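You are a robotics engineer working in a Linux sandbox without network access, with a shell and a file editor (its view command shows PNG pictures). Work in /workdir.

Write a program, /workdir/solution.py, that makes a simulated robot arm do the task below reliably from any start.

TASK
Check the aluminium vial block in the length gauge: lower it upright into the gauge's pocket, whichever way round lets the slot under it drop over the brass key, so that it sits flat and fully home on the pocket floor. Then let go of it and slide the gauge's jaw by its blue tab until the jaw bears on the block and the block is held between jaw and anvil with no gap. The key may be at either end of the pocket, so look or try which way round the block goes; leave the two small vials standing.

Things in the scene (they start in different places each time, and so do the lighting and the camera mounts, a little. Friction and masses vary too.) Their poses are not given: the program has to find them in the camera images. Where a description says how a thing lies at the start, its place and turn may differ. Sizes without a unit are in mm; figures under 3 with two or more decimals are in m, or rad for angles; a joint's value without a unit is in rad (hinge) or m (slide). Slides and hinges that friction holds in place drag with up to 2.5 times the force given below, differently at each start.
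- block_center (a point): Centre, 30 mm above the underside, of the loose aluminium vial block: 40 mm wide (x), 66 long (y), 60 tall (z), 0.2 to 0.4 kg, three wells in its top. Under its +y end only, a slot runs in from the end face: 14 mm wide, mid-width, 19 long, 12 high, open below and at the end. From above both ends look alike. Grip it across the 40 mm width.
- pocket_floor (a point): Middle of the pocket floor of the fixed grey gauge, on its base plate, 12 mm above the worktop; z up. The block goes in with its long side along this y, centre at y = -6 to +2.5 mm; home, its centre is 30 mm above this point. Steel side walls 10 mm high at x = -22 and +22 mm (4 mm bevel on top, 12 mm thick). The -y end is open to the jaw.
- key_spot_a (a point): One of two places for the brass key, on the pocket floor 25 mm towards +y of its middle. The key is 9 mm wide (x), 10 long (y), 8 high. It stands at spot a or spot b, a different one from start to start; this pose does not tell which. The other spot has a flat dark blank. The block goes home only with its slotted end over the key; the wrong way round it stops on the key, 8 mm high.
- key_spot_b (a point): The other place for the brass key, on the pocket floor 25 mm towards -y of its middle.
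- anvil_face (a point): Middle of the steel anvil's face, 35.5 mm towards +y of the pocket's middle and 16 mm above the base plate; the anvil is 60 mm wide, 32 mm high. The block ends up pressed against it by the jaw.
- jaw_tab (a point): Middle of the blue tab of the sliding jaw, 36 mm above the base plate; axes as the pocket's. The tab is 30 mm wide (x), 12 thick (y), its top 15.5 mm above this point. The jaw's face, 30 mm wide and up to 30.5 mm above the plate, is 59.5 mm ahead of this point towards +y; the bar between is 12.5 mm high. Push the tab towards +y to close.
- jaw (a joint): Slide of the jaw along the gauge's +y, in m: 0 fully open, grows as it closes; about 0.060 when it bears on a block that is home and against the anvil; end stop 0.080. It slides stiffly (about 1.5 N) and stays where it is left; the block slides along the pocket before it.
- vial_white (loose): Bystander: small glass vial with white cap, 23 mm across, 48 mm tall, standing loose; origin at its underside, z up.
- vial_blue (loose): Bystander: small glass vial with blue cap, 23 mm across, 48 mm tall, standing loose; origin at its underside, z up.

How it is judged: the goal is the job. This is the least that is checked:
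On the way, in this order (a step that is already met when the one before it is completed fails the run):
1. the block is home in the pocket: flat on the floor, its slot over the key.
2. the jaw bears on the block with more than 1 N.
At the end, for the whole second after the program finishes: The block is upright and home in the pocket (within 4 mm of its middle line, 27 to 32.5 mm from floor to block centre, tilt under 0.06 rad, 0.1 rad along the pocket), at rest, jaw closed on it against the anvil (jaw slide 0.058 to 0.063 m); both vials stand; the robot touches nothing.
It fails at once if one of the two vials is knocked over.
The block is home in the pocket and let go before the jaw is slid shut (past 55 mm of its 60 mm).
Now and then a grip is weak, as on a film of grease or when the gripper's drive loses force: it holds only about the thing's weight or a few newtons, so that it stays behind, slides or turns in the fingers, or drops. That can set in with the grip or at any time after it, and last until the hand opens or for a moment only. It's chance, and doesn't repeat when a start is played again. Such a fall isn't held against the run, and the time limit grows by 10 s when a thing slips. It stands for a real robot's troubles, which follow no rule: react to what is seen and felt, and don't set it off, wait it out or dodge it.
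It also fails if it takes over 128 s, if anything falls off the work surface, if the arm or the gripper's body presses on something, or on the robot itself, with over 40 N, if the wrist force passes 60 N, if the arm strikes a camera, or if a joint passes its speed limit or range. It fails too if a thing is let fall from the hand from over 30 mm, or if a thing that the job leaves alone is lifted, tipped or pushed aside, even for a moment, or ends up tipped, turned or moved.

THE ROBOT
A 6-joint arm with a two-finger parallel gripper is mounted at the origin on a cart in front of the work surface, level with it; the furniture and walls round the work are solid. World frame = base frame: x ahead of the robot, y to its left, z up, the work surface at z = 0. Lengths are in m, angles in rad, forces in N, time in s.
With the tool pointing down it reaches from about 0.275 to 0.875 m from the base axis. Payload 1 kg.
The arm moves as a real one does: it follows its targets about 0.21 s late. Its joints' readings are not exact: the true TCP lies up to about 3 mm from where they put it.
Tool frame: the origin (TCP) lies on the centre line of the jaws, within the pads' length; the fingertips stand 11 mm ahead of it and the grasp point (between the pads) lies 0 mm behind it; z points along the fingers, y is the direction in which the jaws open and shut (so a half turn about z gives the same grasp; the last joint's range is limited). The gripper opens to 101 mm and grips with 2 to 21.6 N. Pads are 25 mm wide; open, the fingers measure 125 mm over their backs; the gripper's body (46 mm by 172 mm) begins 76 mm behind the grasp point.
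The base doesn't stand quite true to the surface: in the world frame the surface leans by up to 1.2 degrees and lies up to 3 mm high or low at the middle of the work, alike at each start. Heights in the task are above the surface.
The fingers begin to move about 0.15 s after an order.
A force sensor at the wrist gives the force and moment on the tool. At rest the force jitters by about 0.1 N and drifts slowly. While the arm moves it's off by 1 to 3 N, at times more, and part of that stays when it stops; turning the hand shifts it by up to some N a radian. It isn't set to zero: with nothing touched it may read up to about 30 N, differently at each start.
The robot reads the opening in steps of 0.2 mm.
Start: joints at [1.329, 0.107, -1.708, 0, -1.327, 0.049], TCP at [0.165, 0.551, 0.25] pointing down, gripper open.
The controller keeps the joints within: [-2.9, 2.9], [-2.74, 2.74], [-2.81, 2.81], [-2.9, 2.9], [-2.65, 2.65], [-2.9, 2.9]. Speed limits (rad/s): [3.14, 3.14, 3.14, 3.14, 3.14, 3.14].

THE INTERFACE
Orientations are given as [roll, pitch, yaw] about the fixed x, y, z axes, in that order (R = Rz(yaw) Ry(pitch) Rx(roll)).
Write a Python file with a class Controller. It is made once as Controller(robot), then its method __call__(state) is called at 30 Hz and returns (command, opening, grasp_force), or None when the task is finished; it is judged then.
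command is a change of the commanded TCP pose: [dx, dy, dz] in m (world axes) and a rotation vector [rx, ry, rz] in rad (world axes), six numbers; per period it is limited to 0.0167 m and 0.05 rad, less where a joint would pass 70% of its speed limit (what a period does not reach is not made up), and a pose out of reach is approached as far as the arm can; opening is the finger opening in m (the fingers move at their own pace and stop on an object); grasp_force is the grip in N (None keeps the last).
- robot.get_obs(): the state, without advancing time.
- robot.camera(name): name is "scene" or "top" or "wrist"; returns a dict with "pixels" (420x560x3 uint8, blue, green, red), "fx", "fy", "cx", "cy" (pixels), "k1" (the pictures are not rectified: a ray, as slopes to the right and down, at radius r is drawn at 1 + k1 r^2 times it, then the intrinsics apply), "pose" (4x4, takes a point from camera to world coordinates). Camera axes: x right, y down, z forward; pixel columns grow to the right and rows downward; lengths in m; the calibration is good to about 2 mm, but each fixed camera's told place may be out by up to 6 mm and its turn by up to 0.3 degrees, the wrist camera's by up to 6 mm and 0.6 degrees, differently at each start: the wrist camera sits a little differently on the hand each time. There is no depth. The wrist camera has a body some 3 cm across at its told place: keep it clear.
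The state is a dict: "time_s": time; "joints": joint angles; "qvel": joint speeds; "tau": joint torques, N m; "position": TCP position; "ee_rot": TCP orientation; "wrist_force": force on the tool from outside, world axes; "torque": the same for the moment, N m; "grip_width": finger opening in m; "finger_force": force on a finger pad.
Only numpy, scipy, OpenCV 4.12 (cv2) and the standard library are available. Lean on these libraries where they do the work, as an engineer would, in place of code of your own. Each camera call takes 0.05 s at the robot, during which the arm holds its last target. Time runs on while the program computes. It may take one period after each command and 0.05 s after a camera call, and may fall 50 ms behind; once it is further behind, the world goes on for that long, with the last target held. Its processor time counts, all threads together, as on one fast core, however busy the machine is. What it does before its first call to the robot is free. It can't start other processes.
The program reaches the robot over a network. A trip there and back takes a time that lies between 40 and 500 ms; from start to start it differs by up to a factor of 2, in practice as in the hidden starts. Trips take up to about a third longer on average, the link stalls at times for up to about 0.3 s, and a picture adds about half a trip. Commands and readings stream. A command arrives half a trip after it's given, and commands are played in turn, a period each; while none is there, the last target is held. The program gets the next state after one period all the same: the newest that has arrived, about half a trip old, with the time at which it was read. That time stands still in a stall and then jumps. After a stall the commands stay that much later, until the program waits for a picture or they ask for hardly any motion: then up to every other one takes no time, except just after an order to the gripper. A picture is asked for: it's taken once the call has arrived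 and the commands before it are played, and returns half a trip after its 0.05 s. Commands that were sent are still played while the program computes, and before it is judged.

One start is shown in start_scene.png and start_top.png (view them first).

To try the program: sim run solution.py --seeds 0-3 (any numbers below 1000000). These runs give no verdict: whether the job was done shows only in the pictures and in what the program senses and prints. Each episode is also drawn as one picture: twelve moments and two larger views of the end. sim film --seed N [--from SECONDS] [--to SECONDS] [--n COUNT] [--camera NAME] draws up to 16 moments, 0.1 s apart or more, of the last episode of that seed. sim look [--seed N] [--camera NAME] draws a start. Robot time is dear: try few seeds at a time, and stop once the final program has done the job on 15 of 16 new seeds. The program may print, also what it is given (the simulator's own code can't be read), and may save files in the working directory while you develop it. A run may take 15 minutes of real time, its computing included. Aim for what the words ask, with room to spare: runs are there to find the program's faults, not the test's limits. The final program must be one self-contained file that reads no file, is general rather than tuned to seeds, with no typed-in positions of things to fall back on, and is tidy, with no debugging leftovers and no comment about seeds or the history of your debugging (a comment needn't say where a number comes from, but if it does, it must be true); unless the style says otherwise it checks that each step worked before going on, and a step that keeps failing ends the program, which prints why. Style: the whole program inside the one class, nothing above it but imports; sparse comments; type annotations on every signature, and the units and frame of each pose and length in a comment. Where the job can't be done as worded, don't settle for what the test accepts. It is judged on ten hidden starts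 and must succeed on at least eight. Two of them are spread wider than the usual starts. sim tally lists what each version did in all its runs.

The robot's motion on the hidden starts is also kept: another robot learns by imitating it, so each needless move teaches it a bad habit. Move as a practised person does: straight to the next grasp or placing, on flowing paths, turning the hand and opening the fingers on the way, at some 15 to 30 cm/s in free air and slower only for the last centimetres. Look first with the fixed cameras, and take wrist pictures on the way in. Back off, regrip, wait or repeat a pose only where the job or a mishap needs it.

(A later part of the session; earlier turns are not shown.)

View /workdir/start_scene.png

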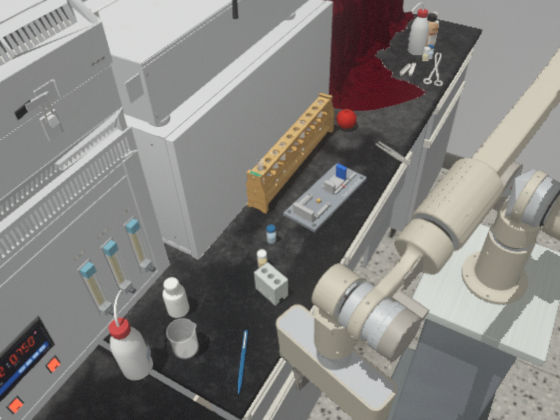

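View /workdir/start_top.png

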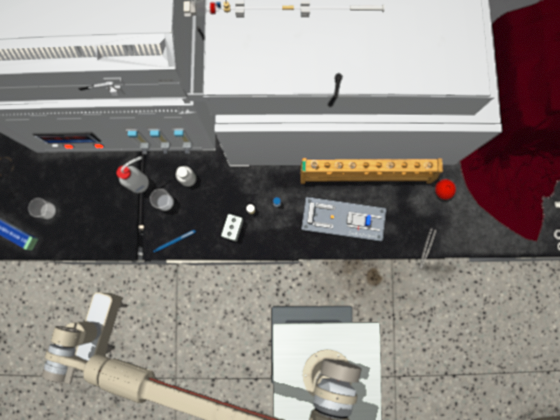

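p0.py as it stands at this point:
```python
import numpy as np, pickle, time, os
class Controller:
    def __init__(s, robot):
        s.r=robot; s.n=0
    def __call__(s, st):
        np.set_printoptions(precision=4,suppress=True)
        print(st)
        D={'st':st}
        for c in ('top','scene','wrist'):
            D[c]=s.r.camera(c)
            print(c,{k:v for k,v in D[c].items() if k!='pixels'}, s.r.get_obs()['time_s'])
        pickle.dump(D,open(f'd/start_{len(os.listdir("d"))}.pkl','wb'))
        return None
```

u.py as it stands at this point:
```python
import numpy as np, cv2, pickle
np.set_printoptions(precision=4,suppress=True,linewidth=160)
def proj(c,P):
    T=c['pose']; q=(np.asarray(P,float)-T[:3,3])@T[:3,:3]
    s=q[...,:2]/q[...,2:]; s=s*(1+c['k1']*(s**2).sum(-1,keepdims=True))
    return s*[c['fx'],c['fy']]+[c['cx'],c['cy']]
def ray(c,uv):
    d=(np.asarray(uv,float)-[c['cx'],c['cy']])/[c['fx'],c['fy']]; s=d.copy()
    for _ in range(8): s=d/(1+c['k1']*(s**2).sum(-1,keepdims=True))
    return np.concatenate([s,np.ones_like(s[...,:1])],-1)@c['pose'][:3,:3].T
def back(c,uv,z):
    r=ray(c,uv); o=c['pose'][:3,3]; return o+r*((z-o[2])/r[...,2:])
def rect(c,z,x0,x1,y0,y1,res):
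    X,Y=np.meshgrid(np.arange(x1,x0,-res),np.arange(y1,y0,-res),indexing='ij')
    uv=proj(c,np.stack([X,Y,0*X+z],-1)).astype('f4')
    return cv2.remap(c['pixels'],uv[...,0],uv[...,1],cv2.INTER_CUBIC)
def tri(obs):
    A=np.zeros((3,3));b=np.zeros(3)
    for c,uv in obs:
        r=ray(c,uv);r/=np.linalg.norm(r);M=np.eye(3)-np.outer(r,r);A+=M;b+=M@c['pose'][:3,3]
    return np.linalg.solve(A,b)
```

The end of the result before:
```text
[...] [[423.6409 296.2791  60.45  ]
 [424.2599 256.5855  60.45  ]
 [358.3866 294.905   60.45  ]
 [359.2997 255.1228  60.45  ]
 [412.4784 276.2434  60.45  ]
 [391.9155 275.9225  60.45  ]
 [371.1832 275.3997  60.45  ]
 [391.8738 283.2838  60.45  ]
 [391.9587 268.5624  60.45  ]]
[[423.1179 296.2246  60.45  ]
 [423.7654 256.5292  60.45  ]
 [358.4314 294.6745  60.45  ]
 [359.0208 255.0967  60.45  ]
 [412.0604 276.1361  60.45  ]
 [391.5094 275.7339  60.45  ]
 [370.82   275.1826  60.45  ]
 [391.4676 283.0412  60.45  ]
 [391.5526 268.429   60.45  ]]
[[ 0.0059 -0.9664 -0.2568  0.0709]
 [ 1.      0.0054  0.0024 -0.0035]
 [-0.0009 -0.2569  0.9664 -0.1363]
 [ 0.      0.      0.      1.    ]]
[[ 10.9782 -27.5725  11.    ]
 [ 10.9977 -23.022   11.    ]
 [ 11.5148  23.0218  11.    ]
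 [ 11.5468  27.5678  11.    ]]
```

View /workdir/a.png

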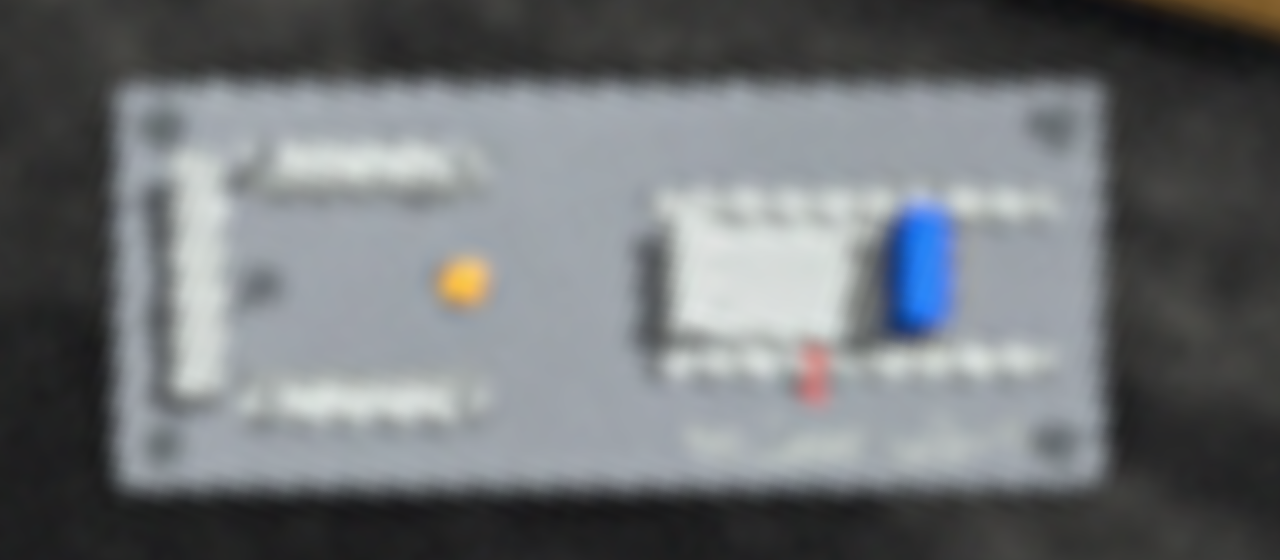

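```bash
cd /workdir; mkdir -p L; for s in $(seq 0 35); do f=$(sim look --seed $s --camera top | awk '{print $2}'); cp $f L/top_$s.png; done; python3 -c "
import cv2,numpy as np
L=[cv2.imread(f'L/top_{i}.png')[135:285,100:480] for i in range(36)]
cv2.imwrite('a.png',cv2.resize(np.vstack([np.hstack(L[i:i+4]) for i in range(0,36,4)]),None,fx=1.25,fy=1.25))
"
```

View /workdir/a.png

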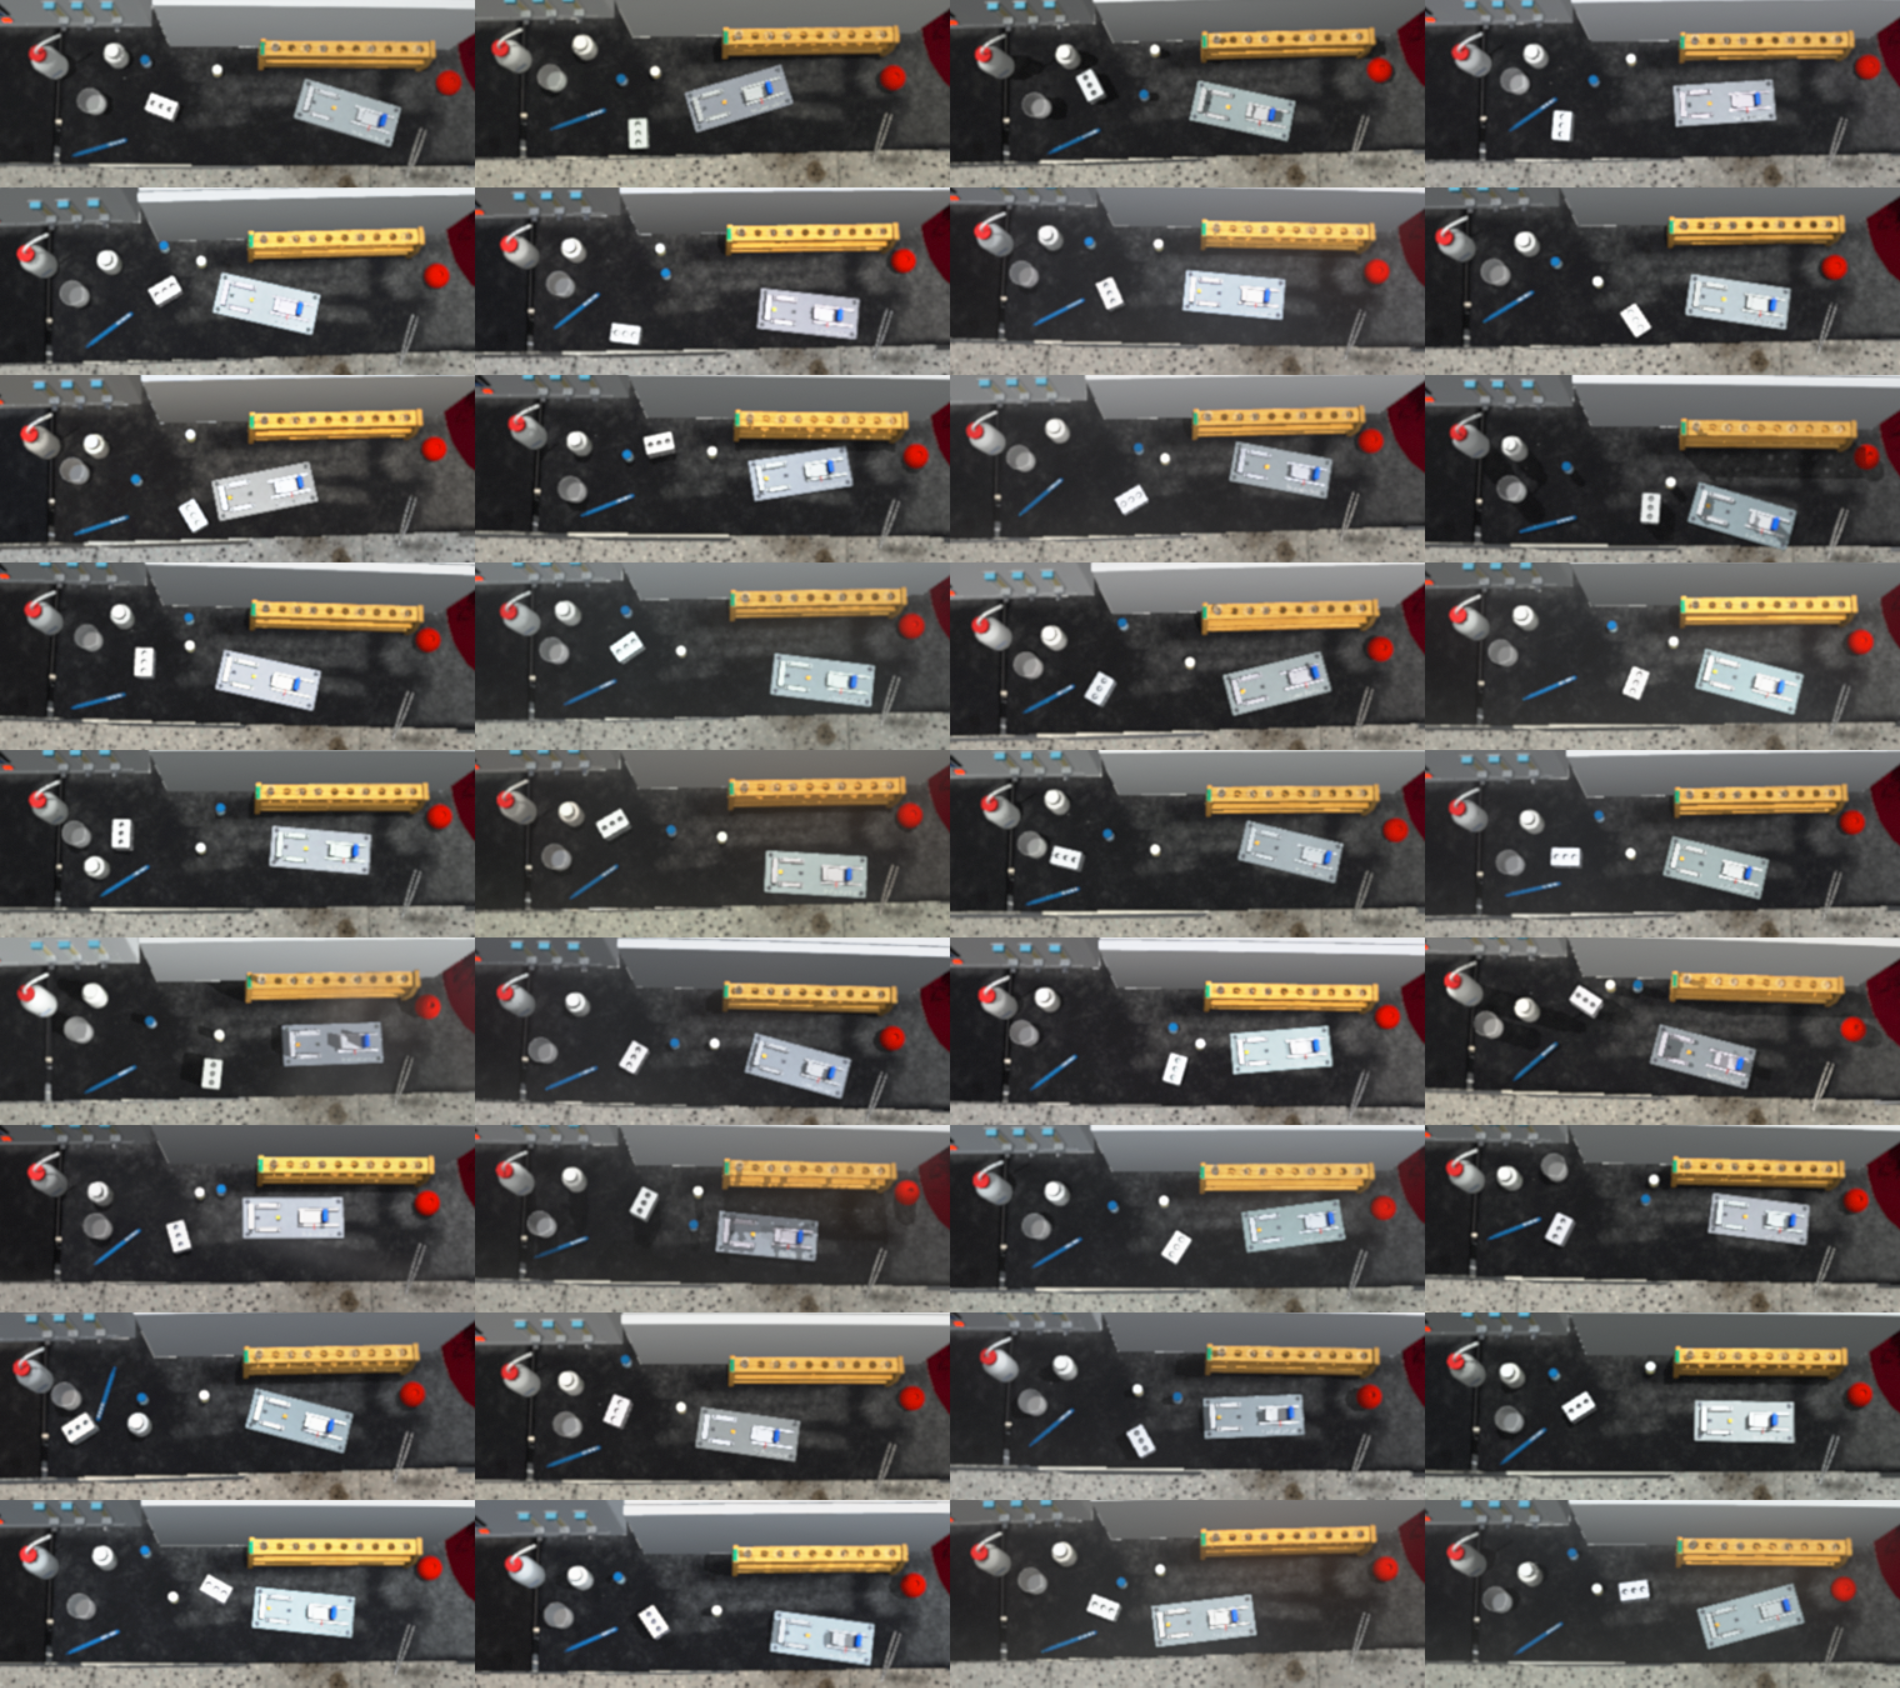

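```bash
cd /workdir; cat > p0.py <<'E'
import numpy as np, pickle
class Controller:
    def __init__(s, robot): s.r=robot
    def __call__(s, st):
        D={c:s.r.camera(c) for c in ('top','scene')}
        n=int(D['top']['pixels'].sum())
        pickle.dump(D,open(f'd/s_{n}.pkl','wb')); print(n)
E
for s in 9 23 28; do n=$(sim run p0.py --seeds $s | grep -A1 printed | tail -1 | tr -d ' '); mv d/s_$n.pkl d/seed_$s.pkl; done; ls d
python3 -c "
from u import *
R=[]
for n in (9,23,28):
    D=pickle.load(open(f'd/seed_{n}.pkl','rb'))
    R.append(np.hstack([rect(D[c],0.06,.3,.75,-.1,.7,.001) for c in ('top','scene')]))
cv2.imwrite('a.png',np.vstack(R))
"
```

View /workdir/a.png

```text
p1.pkl
seed_23.pkl
seed_28.pkl
seed_9.pkl
start_0.pkl
start_1.pkl
```

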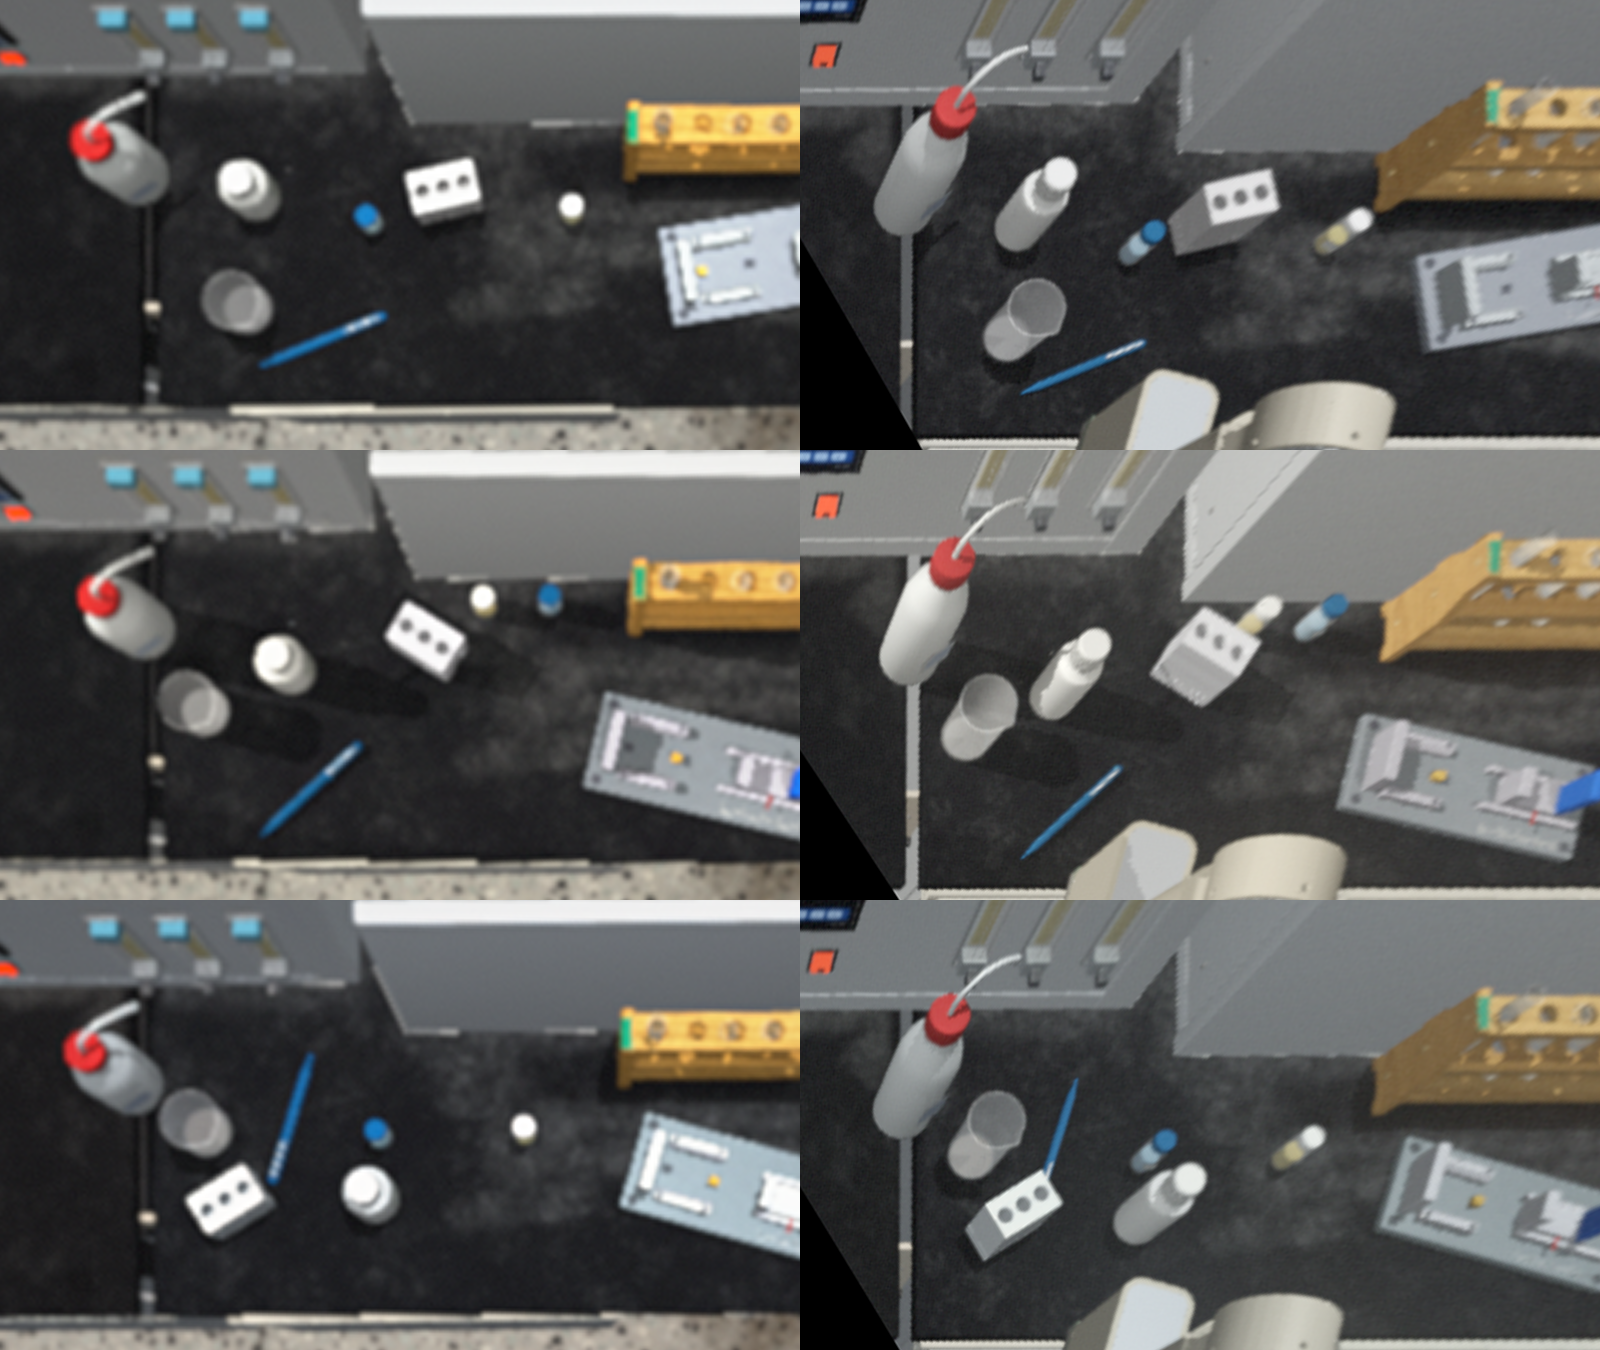

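```bash
cd /workdir; cat >> ba.py <<'E'
print('fingers')
def px(X,Y): return np.array([((X%840)+.5)/3-.5+140,(Y+.5)/3-.5])
def sh(w,s):
    c=dict(pics[5]);M=E_.copy();M[1,3]-=s*w/2;c['pose']=M;return c
for nm,a in dict(tip=[(.0004,1213,1351,813),(.04,1052,1512,814)],knee=[(.0004,1206,1358,915),(.04,1008,1571,917)],knee2=[(.0004,1132,1456,1026),(.04,897,1679,1026)]).items():
    o=[]
    for w,l,r,Y in a: o+=[(sh(w,-1),px(l,Y)),(sh(w,1),px(r,Y))]
    L=tri(o[0::2]);R=tri(o[1::2]);print(nm,L*1000,R*1000)
cv2.imwrite('a.png',np.vstack([np.hstack([cv2.resize(pics[i]['pixels'][255:420,x:x+200],None,fx=4,fy=4,interpolation=cv2.INTER_CUBIC) for x in xs]) for i,xs in((3,(30,360)),(5,(80,300)))]))
D=pickle.load(open('d/seed_9.pkl','rb'))
cv2.imwrite('b.png',np.hstack([cv2.resize(D['scene']['pixels'][70:220,220:370],None,fx=5,fy=5,interpolation=cv2.INTER_CUBIC),cv2.resize(D['top']['pixels'][110:260,295:445],None,fx=5,fy=5,interpolation=cv2.INTER_CUBIC)]))
E
python3 ba.py | tail -4
```

View /workdir/a.png

View /workdir/b.png

```text
fingers
tip [ 9.6441 -8.1981 14.8823] [ 9.8513  8.3933 14.885 ]
knee [ 11.0953  -7.925  -15.828 ] [ 15.4874   6.1592 -24.2978]
knee2 [ 11.3532 -13.4079 -36.8255] [  8.4383  14.5125 -31.4718]
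```

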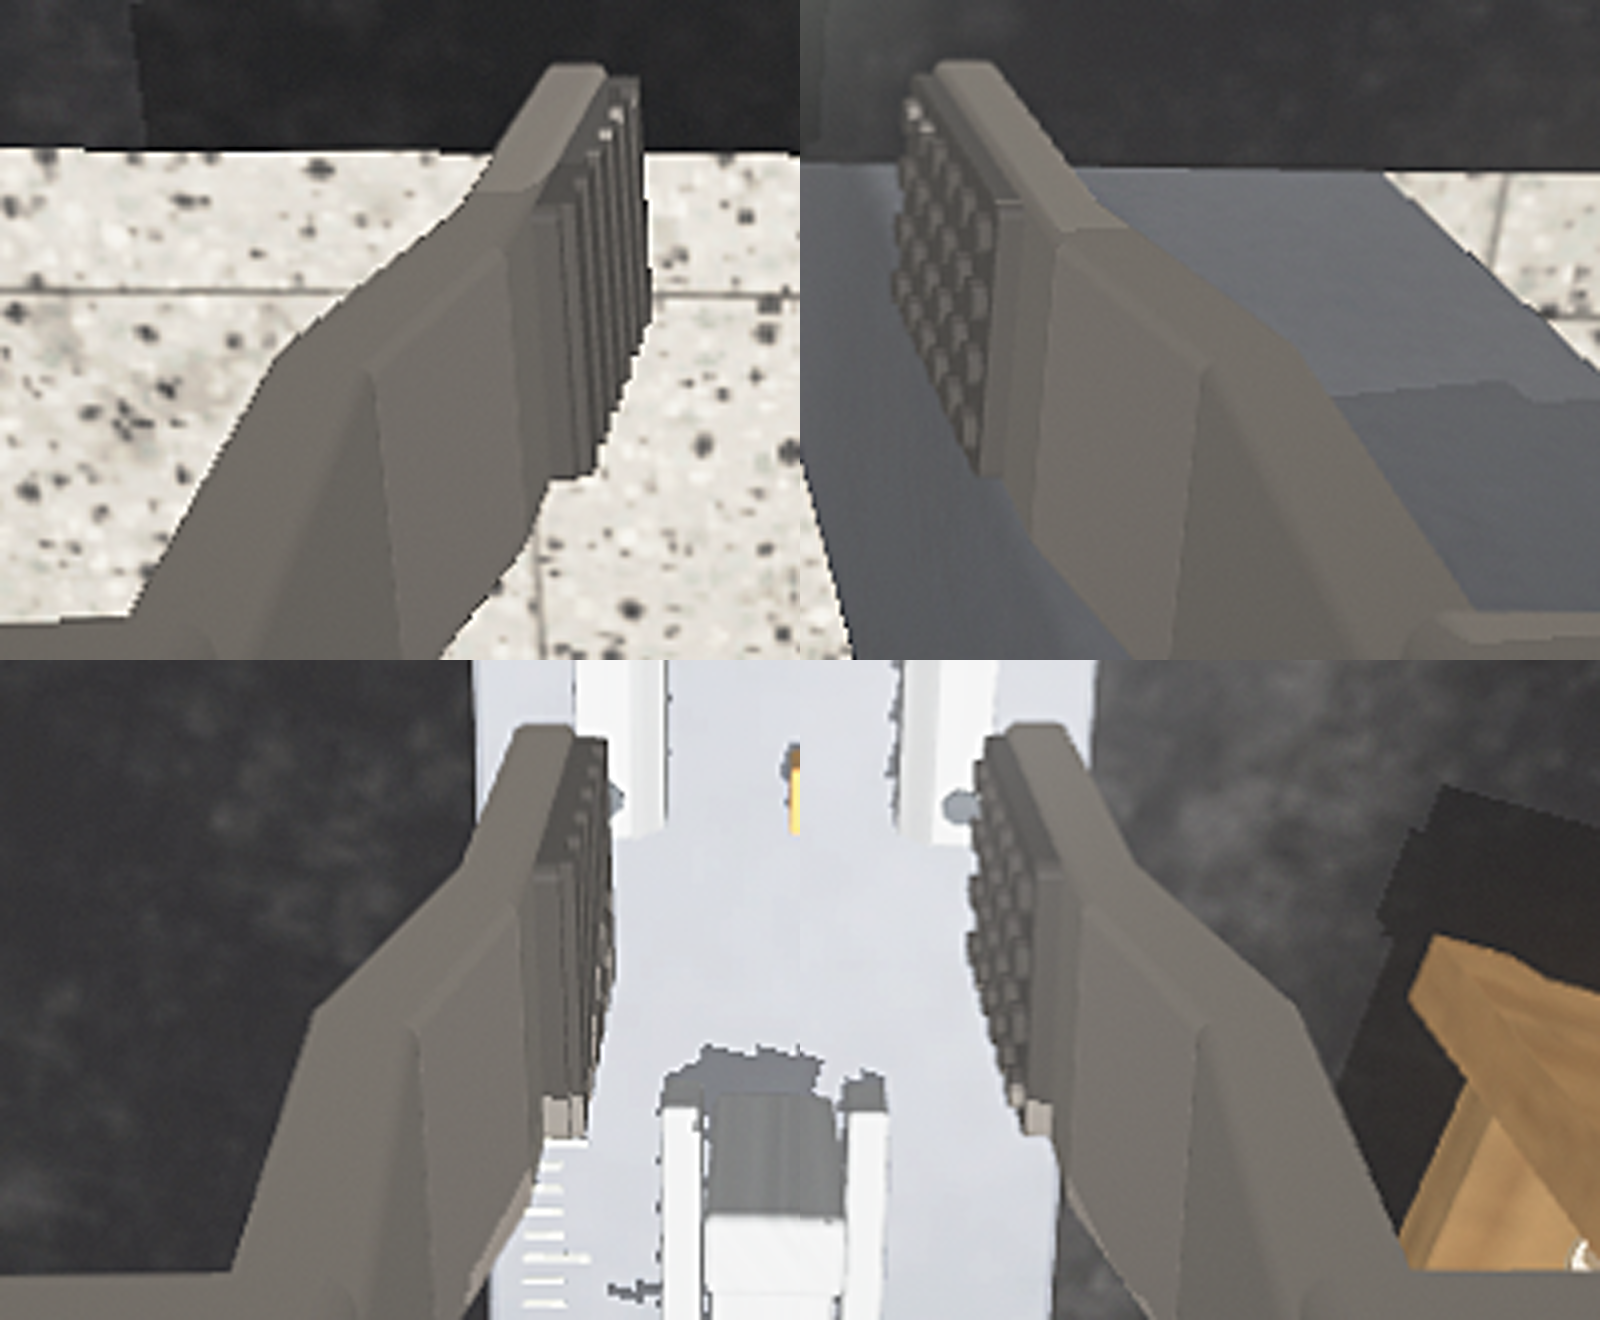

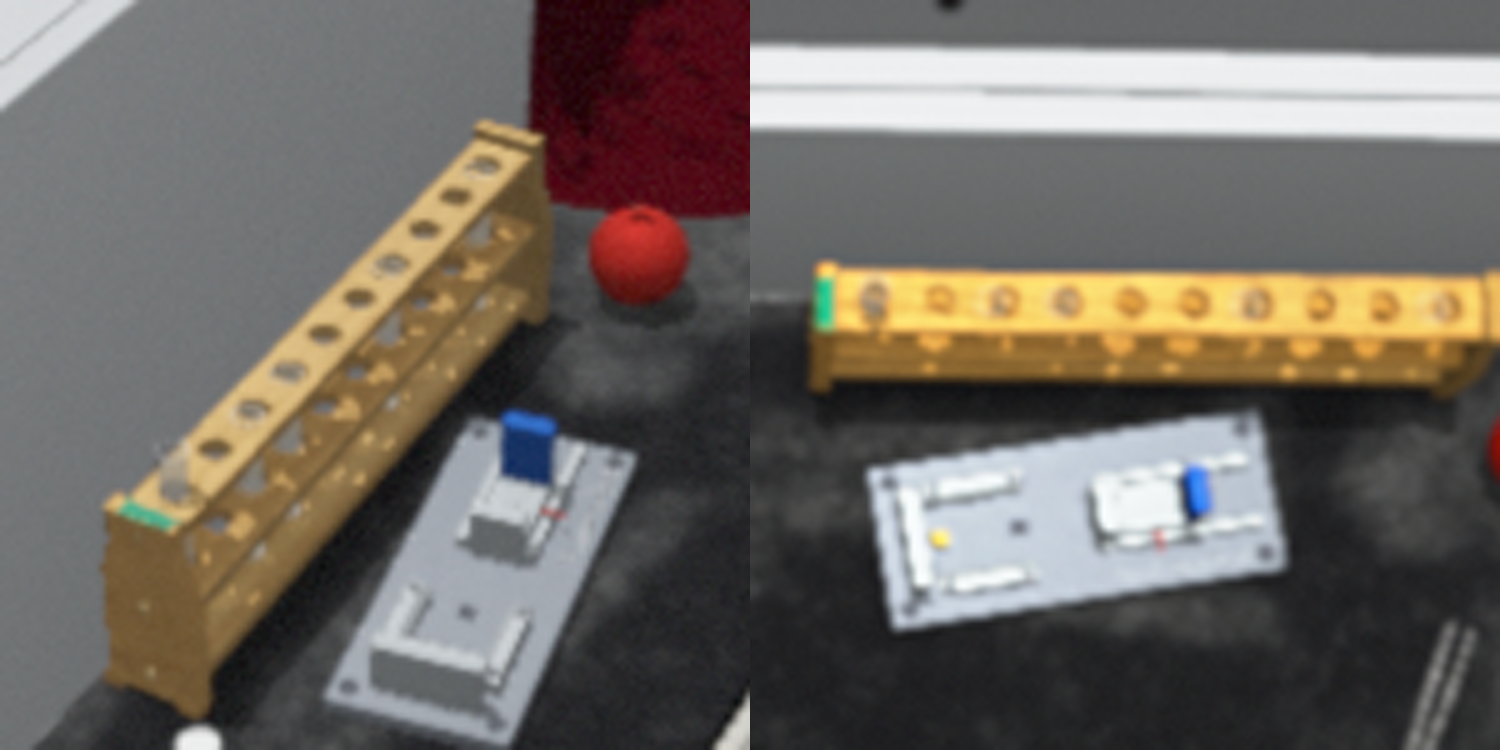

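```bash
cd /workdir; cat > fg.py <<'E'
from u import *
from scipy.optimize import least_squares
log,pics=pickle.load(open('d/p1.pkl','rb'))
E_=np.array([[ 0.0059,-0.9664,-0.2568,0.0709],[1.,0.0054,0.0024,-0.0035],[-0.0009,-0.2569,0.9664,-0.1363],[0,0,0,1]])
V=np.array([[9.8,3.3,14.9],[9.8,8.3,14.9],[11,7.9,-15],[11,13.4,-36],[11,13.4,-60.]])
def samples(V,w):
    P=[];D=[]
    for s in(-1,1):
        U=(V+[0,w/2,0])*[1,s,1]/1000
        for a,b in zip(U,U[1:]):
            for t in np.linspace(.2,.8,8): P.append(a+(b-a)*t);D.append((b-a)/np.linalg.norm(b-a))
    return np.array(P),np.array(D)
S=[(2,100.05),(3,69.94),(4,69.94),(5,40.02),(6,40.02),(7,.37)]
V0=V.copy()
for R in (5,4,3,2,2):
    M=[]
    for i,w in S:
        c=dict(pics[i]);c['pose']=E_;P,D=samples(V,w);uv=proj(c,P);t=proj(c,P+D*1e-4)-uv;t/=np.linalg.norm(t,axis=1)[:,None];n=t[:,::-1]*[1,-1]
        o=np.arange(-R-.5,R+.6,.25);g=(uv[:,None]+o[None,:,None]*n[:,None]).astype('f4')
        pr=cv2.remap(cv2.GaussianBlur(c['pixels'].astype('f4'),(0,0),.8),g[...,0],g[...,1],cv2.INTER_LINEAR)
        d=np.linalg.norm(pr[:,4:]-pr[:,:-4],axis=2);k=d.argmax(1);M.append((c,w,uv+n*o[2:-2][k][:,None],n,(d.max(1)>12)&(uv[:,1]<400)&(abs(uv[:,0]-280)<275)))
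    def res(v):
        v=v.reshape(-1,3)
        return np.concatenate([((proj(c,samples(v,w)[0])-q)*n).sum(1)[ok] for c,w,q,n,ok in M]+[(v-V0).ravel()/8])
    s=least_squares(res,V.ravel(),loss='cauchy',f_scale=.5);V=s.x.reshape(-1,3);print(np.median(abs(s.fun)))
print(V)
E
python3 fg.py
```

```text
0.5851680775786956
0.5227607359823716
0.4621355565351341
0.4621480739820788
0.5102615459943591
[[  9.9048   3.1444  14.8745]
 [ 13.5604   7.0335   5.5639]
 [ 10.1162   8.918  -15.0275]
 [ 10.6498  13.9316 -36.1166]
 [ 10.5994  11.6326 -59.8541]]
```

```bash
cd /workdir; cat > fg.py <<'E'
from u import *
from scipy.optimize import least_squares
from scipy.spatial.transform import Rotation as Ro
log,pics=pickle.load(open('d/p1.pkl','rb'))
def T(v):
    M=np.eye(4);M[:3,:3]=Ro.from_rotvec(v[3:]).as_matrix();M[:3,3]=v[:3];return M
E_=np.array([[ 0.0059,-0.9664,-0.2568,0.0709],[1.,0.0054,0.0024,-0.0035],[-0.0009,-0.2569,0.9664,-0.1363],[0,0,0,1]])
V=np.array([[9.8,3.3,14.9],[9.8,8.3,14.9],[11,7.9,-15],[11,13.4,-36],[11,13.4,-60.]])
def samples(V,w):
    P=[];D=[]
    for s in(-1,1):
        U=(V+[0,w/2,0])*[1,s,1]/1000
        for a,b in zip(U,U[1:]):
            for t in np.linspace(.2,.8,8): P.append(a+(b-a)*t);D.append((b-a)/np.linalg.norm(b-a))
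    return np.array(P),np.array(D)
S=[(2,100.05),(3,69.94),(4,69.94),(5,40.02),(6,40.02),(7,.37)]
V0=V.copy();m=np.zeros(6)
def cam(c,m):
    c=dict(c);c['pose']=T(m/1000)@E_;return c
for R in (5,4,3,2,2,2):
    M=[]
    for i,w in S:
        c=cam(pics[i],m);P,D=samples(V,w);uv=proj(c,P);t=proj(c,P+D*1e-4)-uv;t/=np.linalg.norm(t,axis=1)[:,None];n=t[:,::-1]*[1,-1]
        o=np.arange(-R-.5,R+.6,.25);g=(uv[:,None]+o[None,:,None]*n[:,None]).astype('f4')
        pr=cv2.remap(cv2.GaussianBlur(c['pixels'].astype('f4'),(0,0),.8),g[...,0],g[...,1],cv2.INTER_CUBIC)
        d=np.linalg.norm(pr[:,4:]-pr[:,:-4],axis=2);k=d.argmax(1);M.append((c,w,uv+n*o[2:-2][k][:,None],n,(d.max(1)>12)&(uv[:,1]<400)&(abs(uv[:,0]-280)<275)))
    def res(x,full=False):
        v=x[6:].reshape(-1,3)
        r=[((proj(cam(c,x[:6]),samples(v,w)[0])-q)*n).sum(1)*ok for c,w,q,n,ok in M]
        if full: return r
        return np.concatenate(r+[(v-V0).ravel()/30,[(v[0,2]-11)*9,(v[1,2]-11)*9,(v[1,0]-v[0,0])*9,x[0],x[3]/3,x[4]]])
    s=least_squares(res,np.r_[m,V.ravel()],loss='soft_l1',f_scale=.5);m=s.x[:6];V=s.x[6:].reshape(-1,3);print(np.median(abs(s.fun)))
print(m,'\n',V)
for r in res(s.x,True): print(np.median(r.reshape(8,8),axis=1).round(2))
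I=[]
for (c,w,q,n,ok) in M:
    im=cv2.resize(c['pixels'],None,fx=3,fy=3,interpolation=cv2.INTER_CUBIC)
    for p in proj(cam(c,m),samples(V,w)[0]): cv2.circle(im,tuple((p*3+1).round().astype(int)),2,(0,0,255),-1)
    I.append(im[780:])
cv2.imwrite('a.png',np.vstack([I[0],I[3],I[5]]))
E
python3 fg.py
```

View /workdir/a.png

```text
0.16874936999323964
0.2206813964154506
0.07594843963391917
0.13656931064990552
0.08656451343604175
8.534644215069643e-05
[ 0.0001 -0.1196 -1.2438 -1.9577  0.0003  8.7403] 
 [[ 11.376    3.3064  11.0001]
 [ 11.376    8.1916  11.0001]
 [ 11.6346   8.1704 -18.5594]
 [ 11.7642  13.8392 -39.609 ]
 [  6.1467  12.2279 -57.1687]]
[ 0.   -0.06 -0.08  0.    0.    0.24 -0.78  0.  ]
[ 0.    0.11 -0.05  0.    0.   -0.06  0.    0.  ]
[ 0.    0.11  0.21  0.    0.   -0.17  0.1   0.  ]
[ 0.   -0.18 -0.13  0.    0.    0.21  0.23  0.  ]
[ 0.   -0.17 -0.25  0.    0.    0.21  0.34  0.  ]
[ 0.    0.    0.   -0.08  0.    0.   -0.17  0.  ]
```

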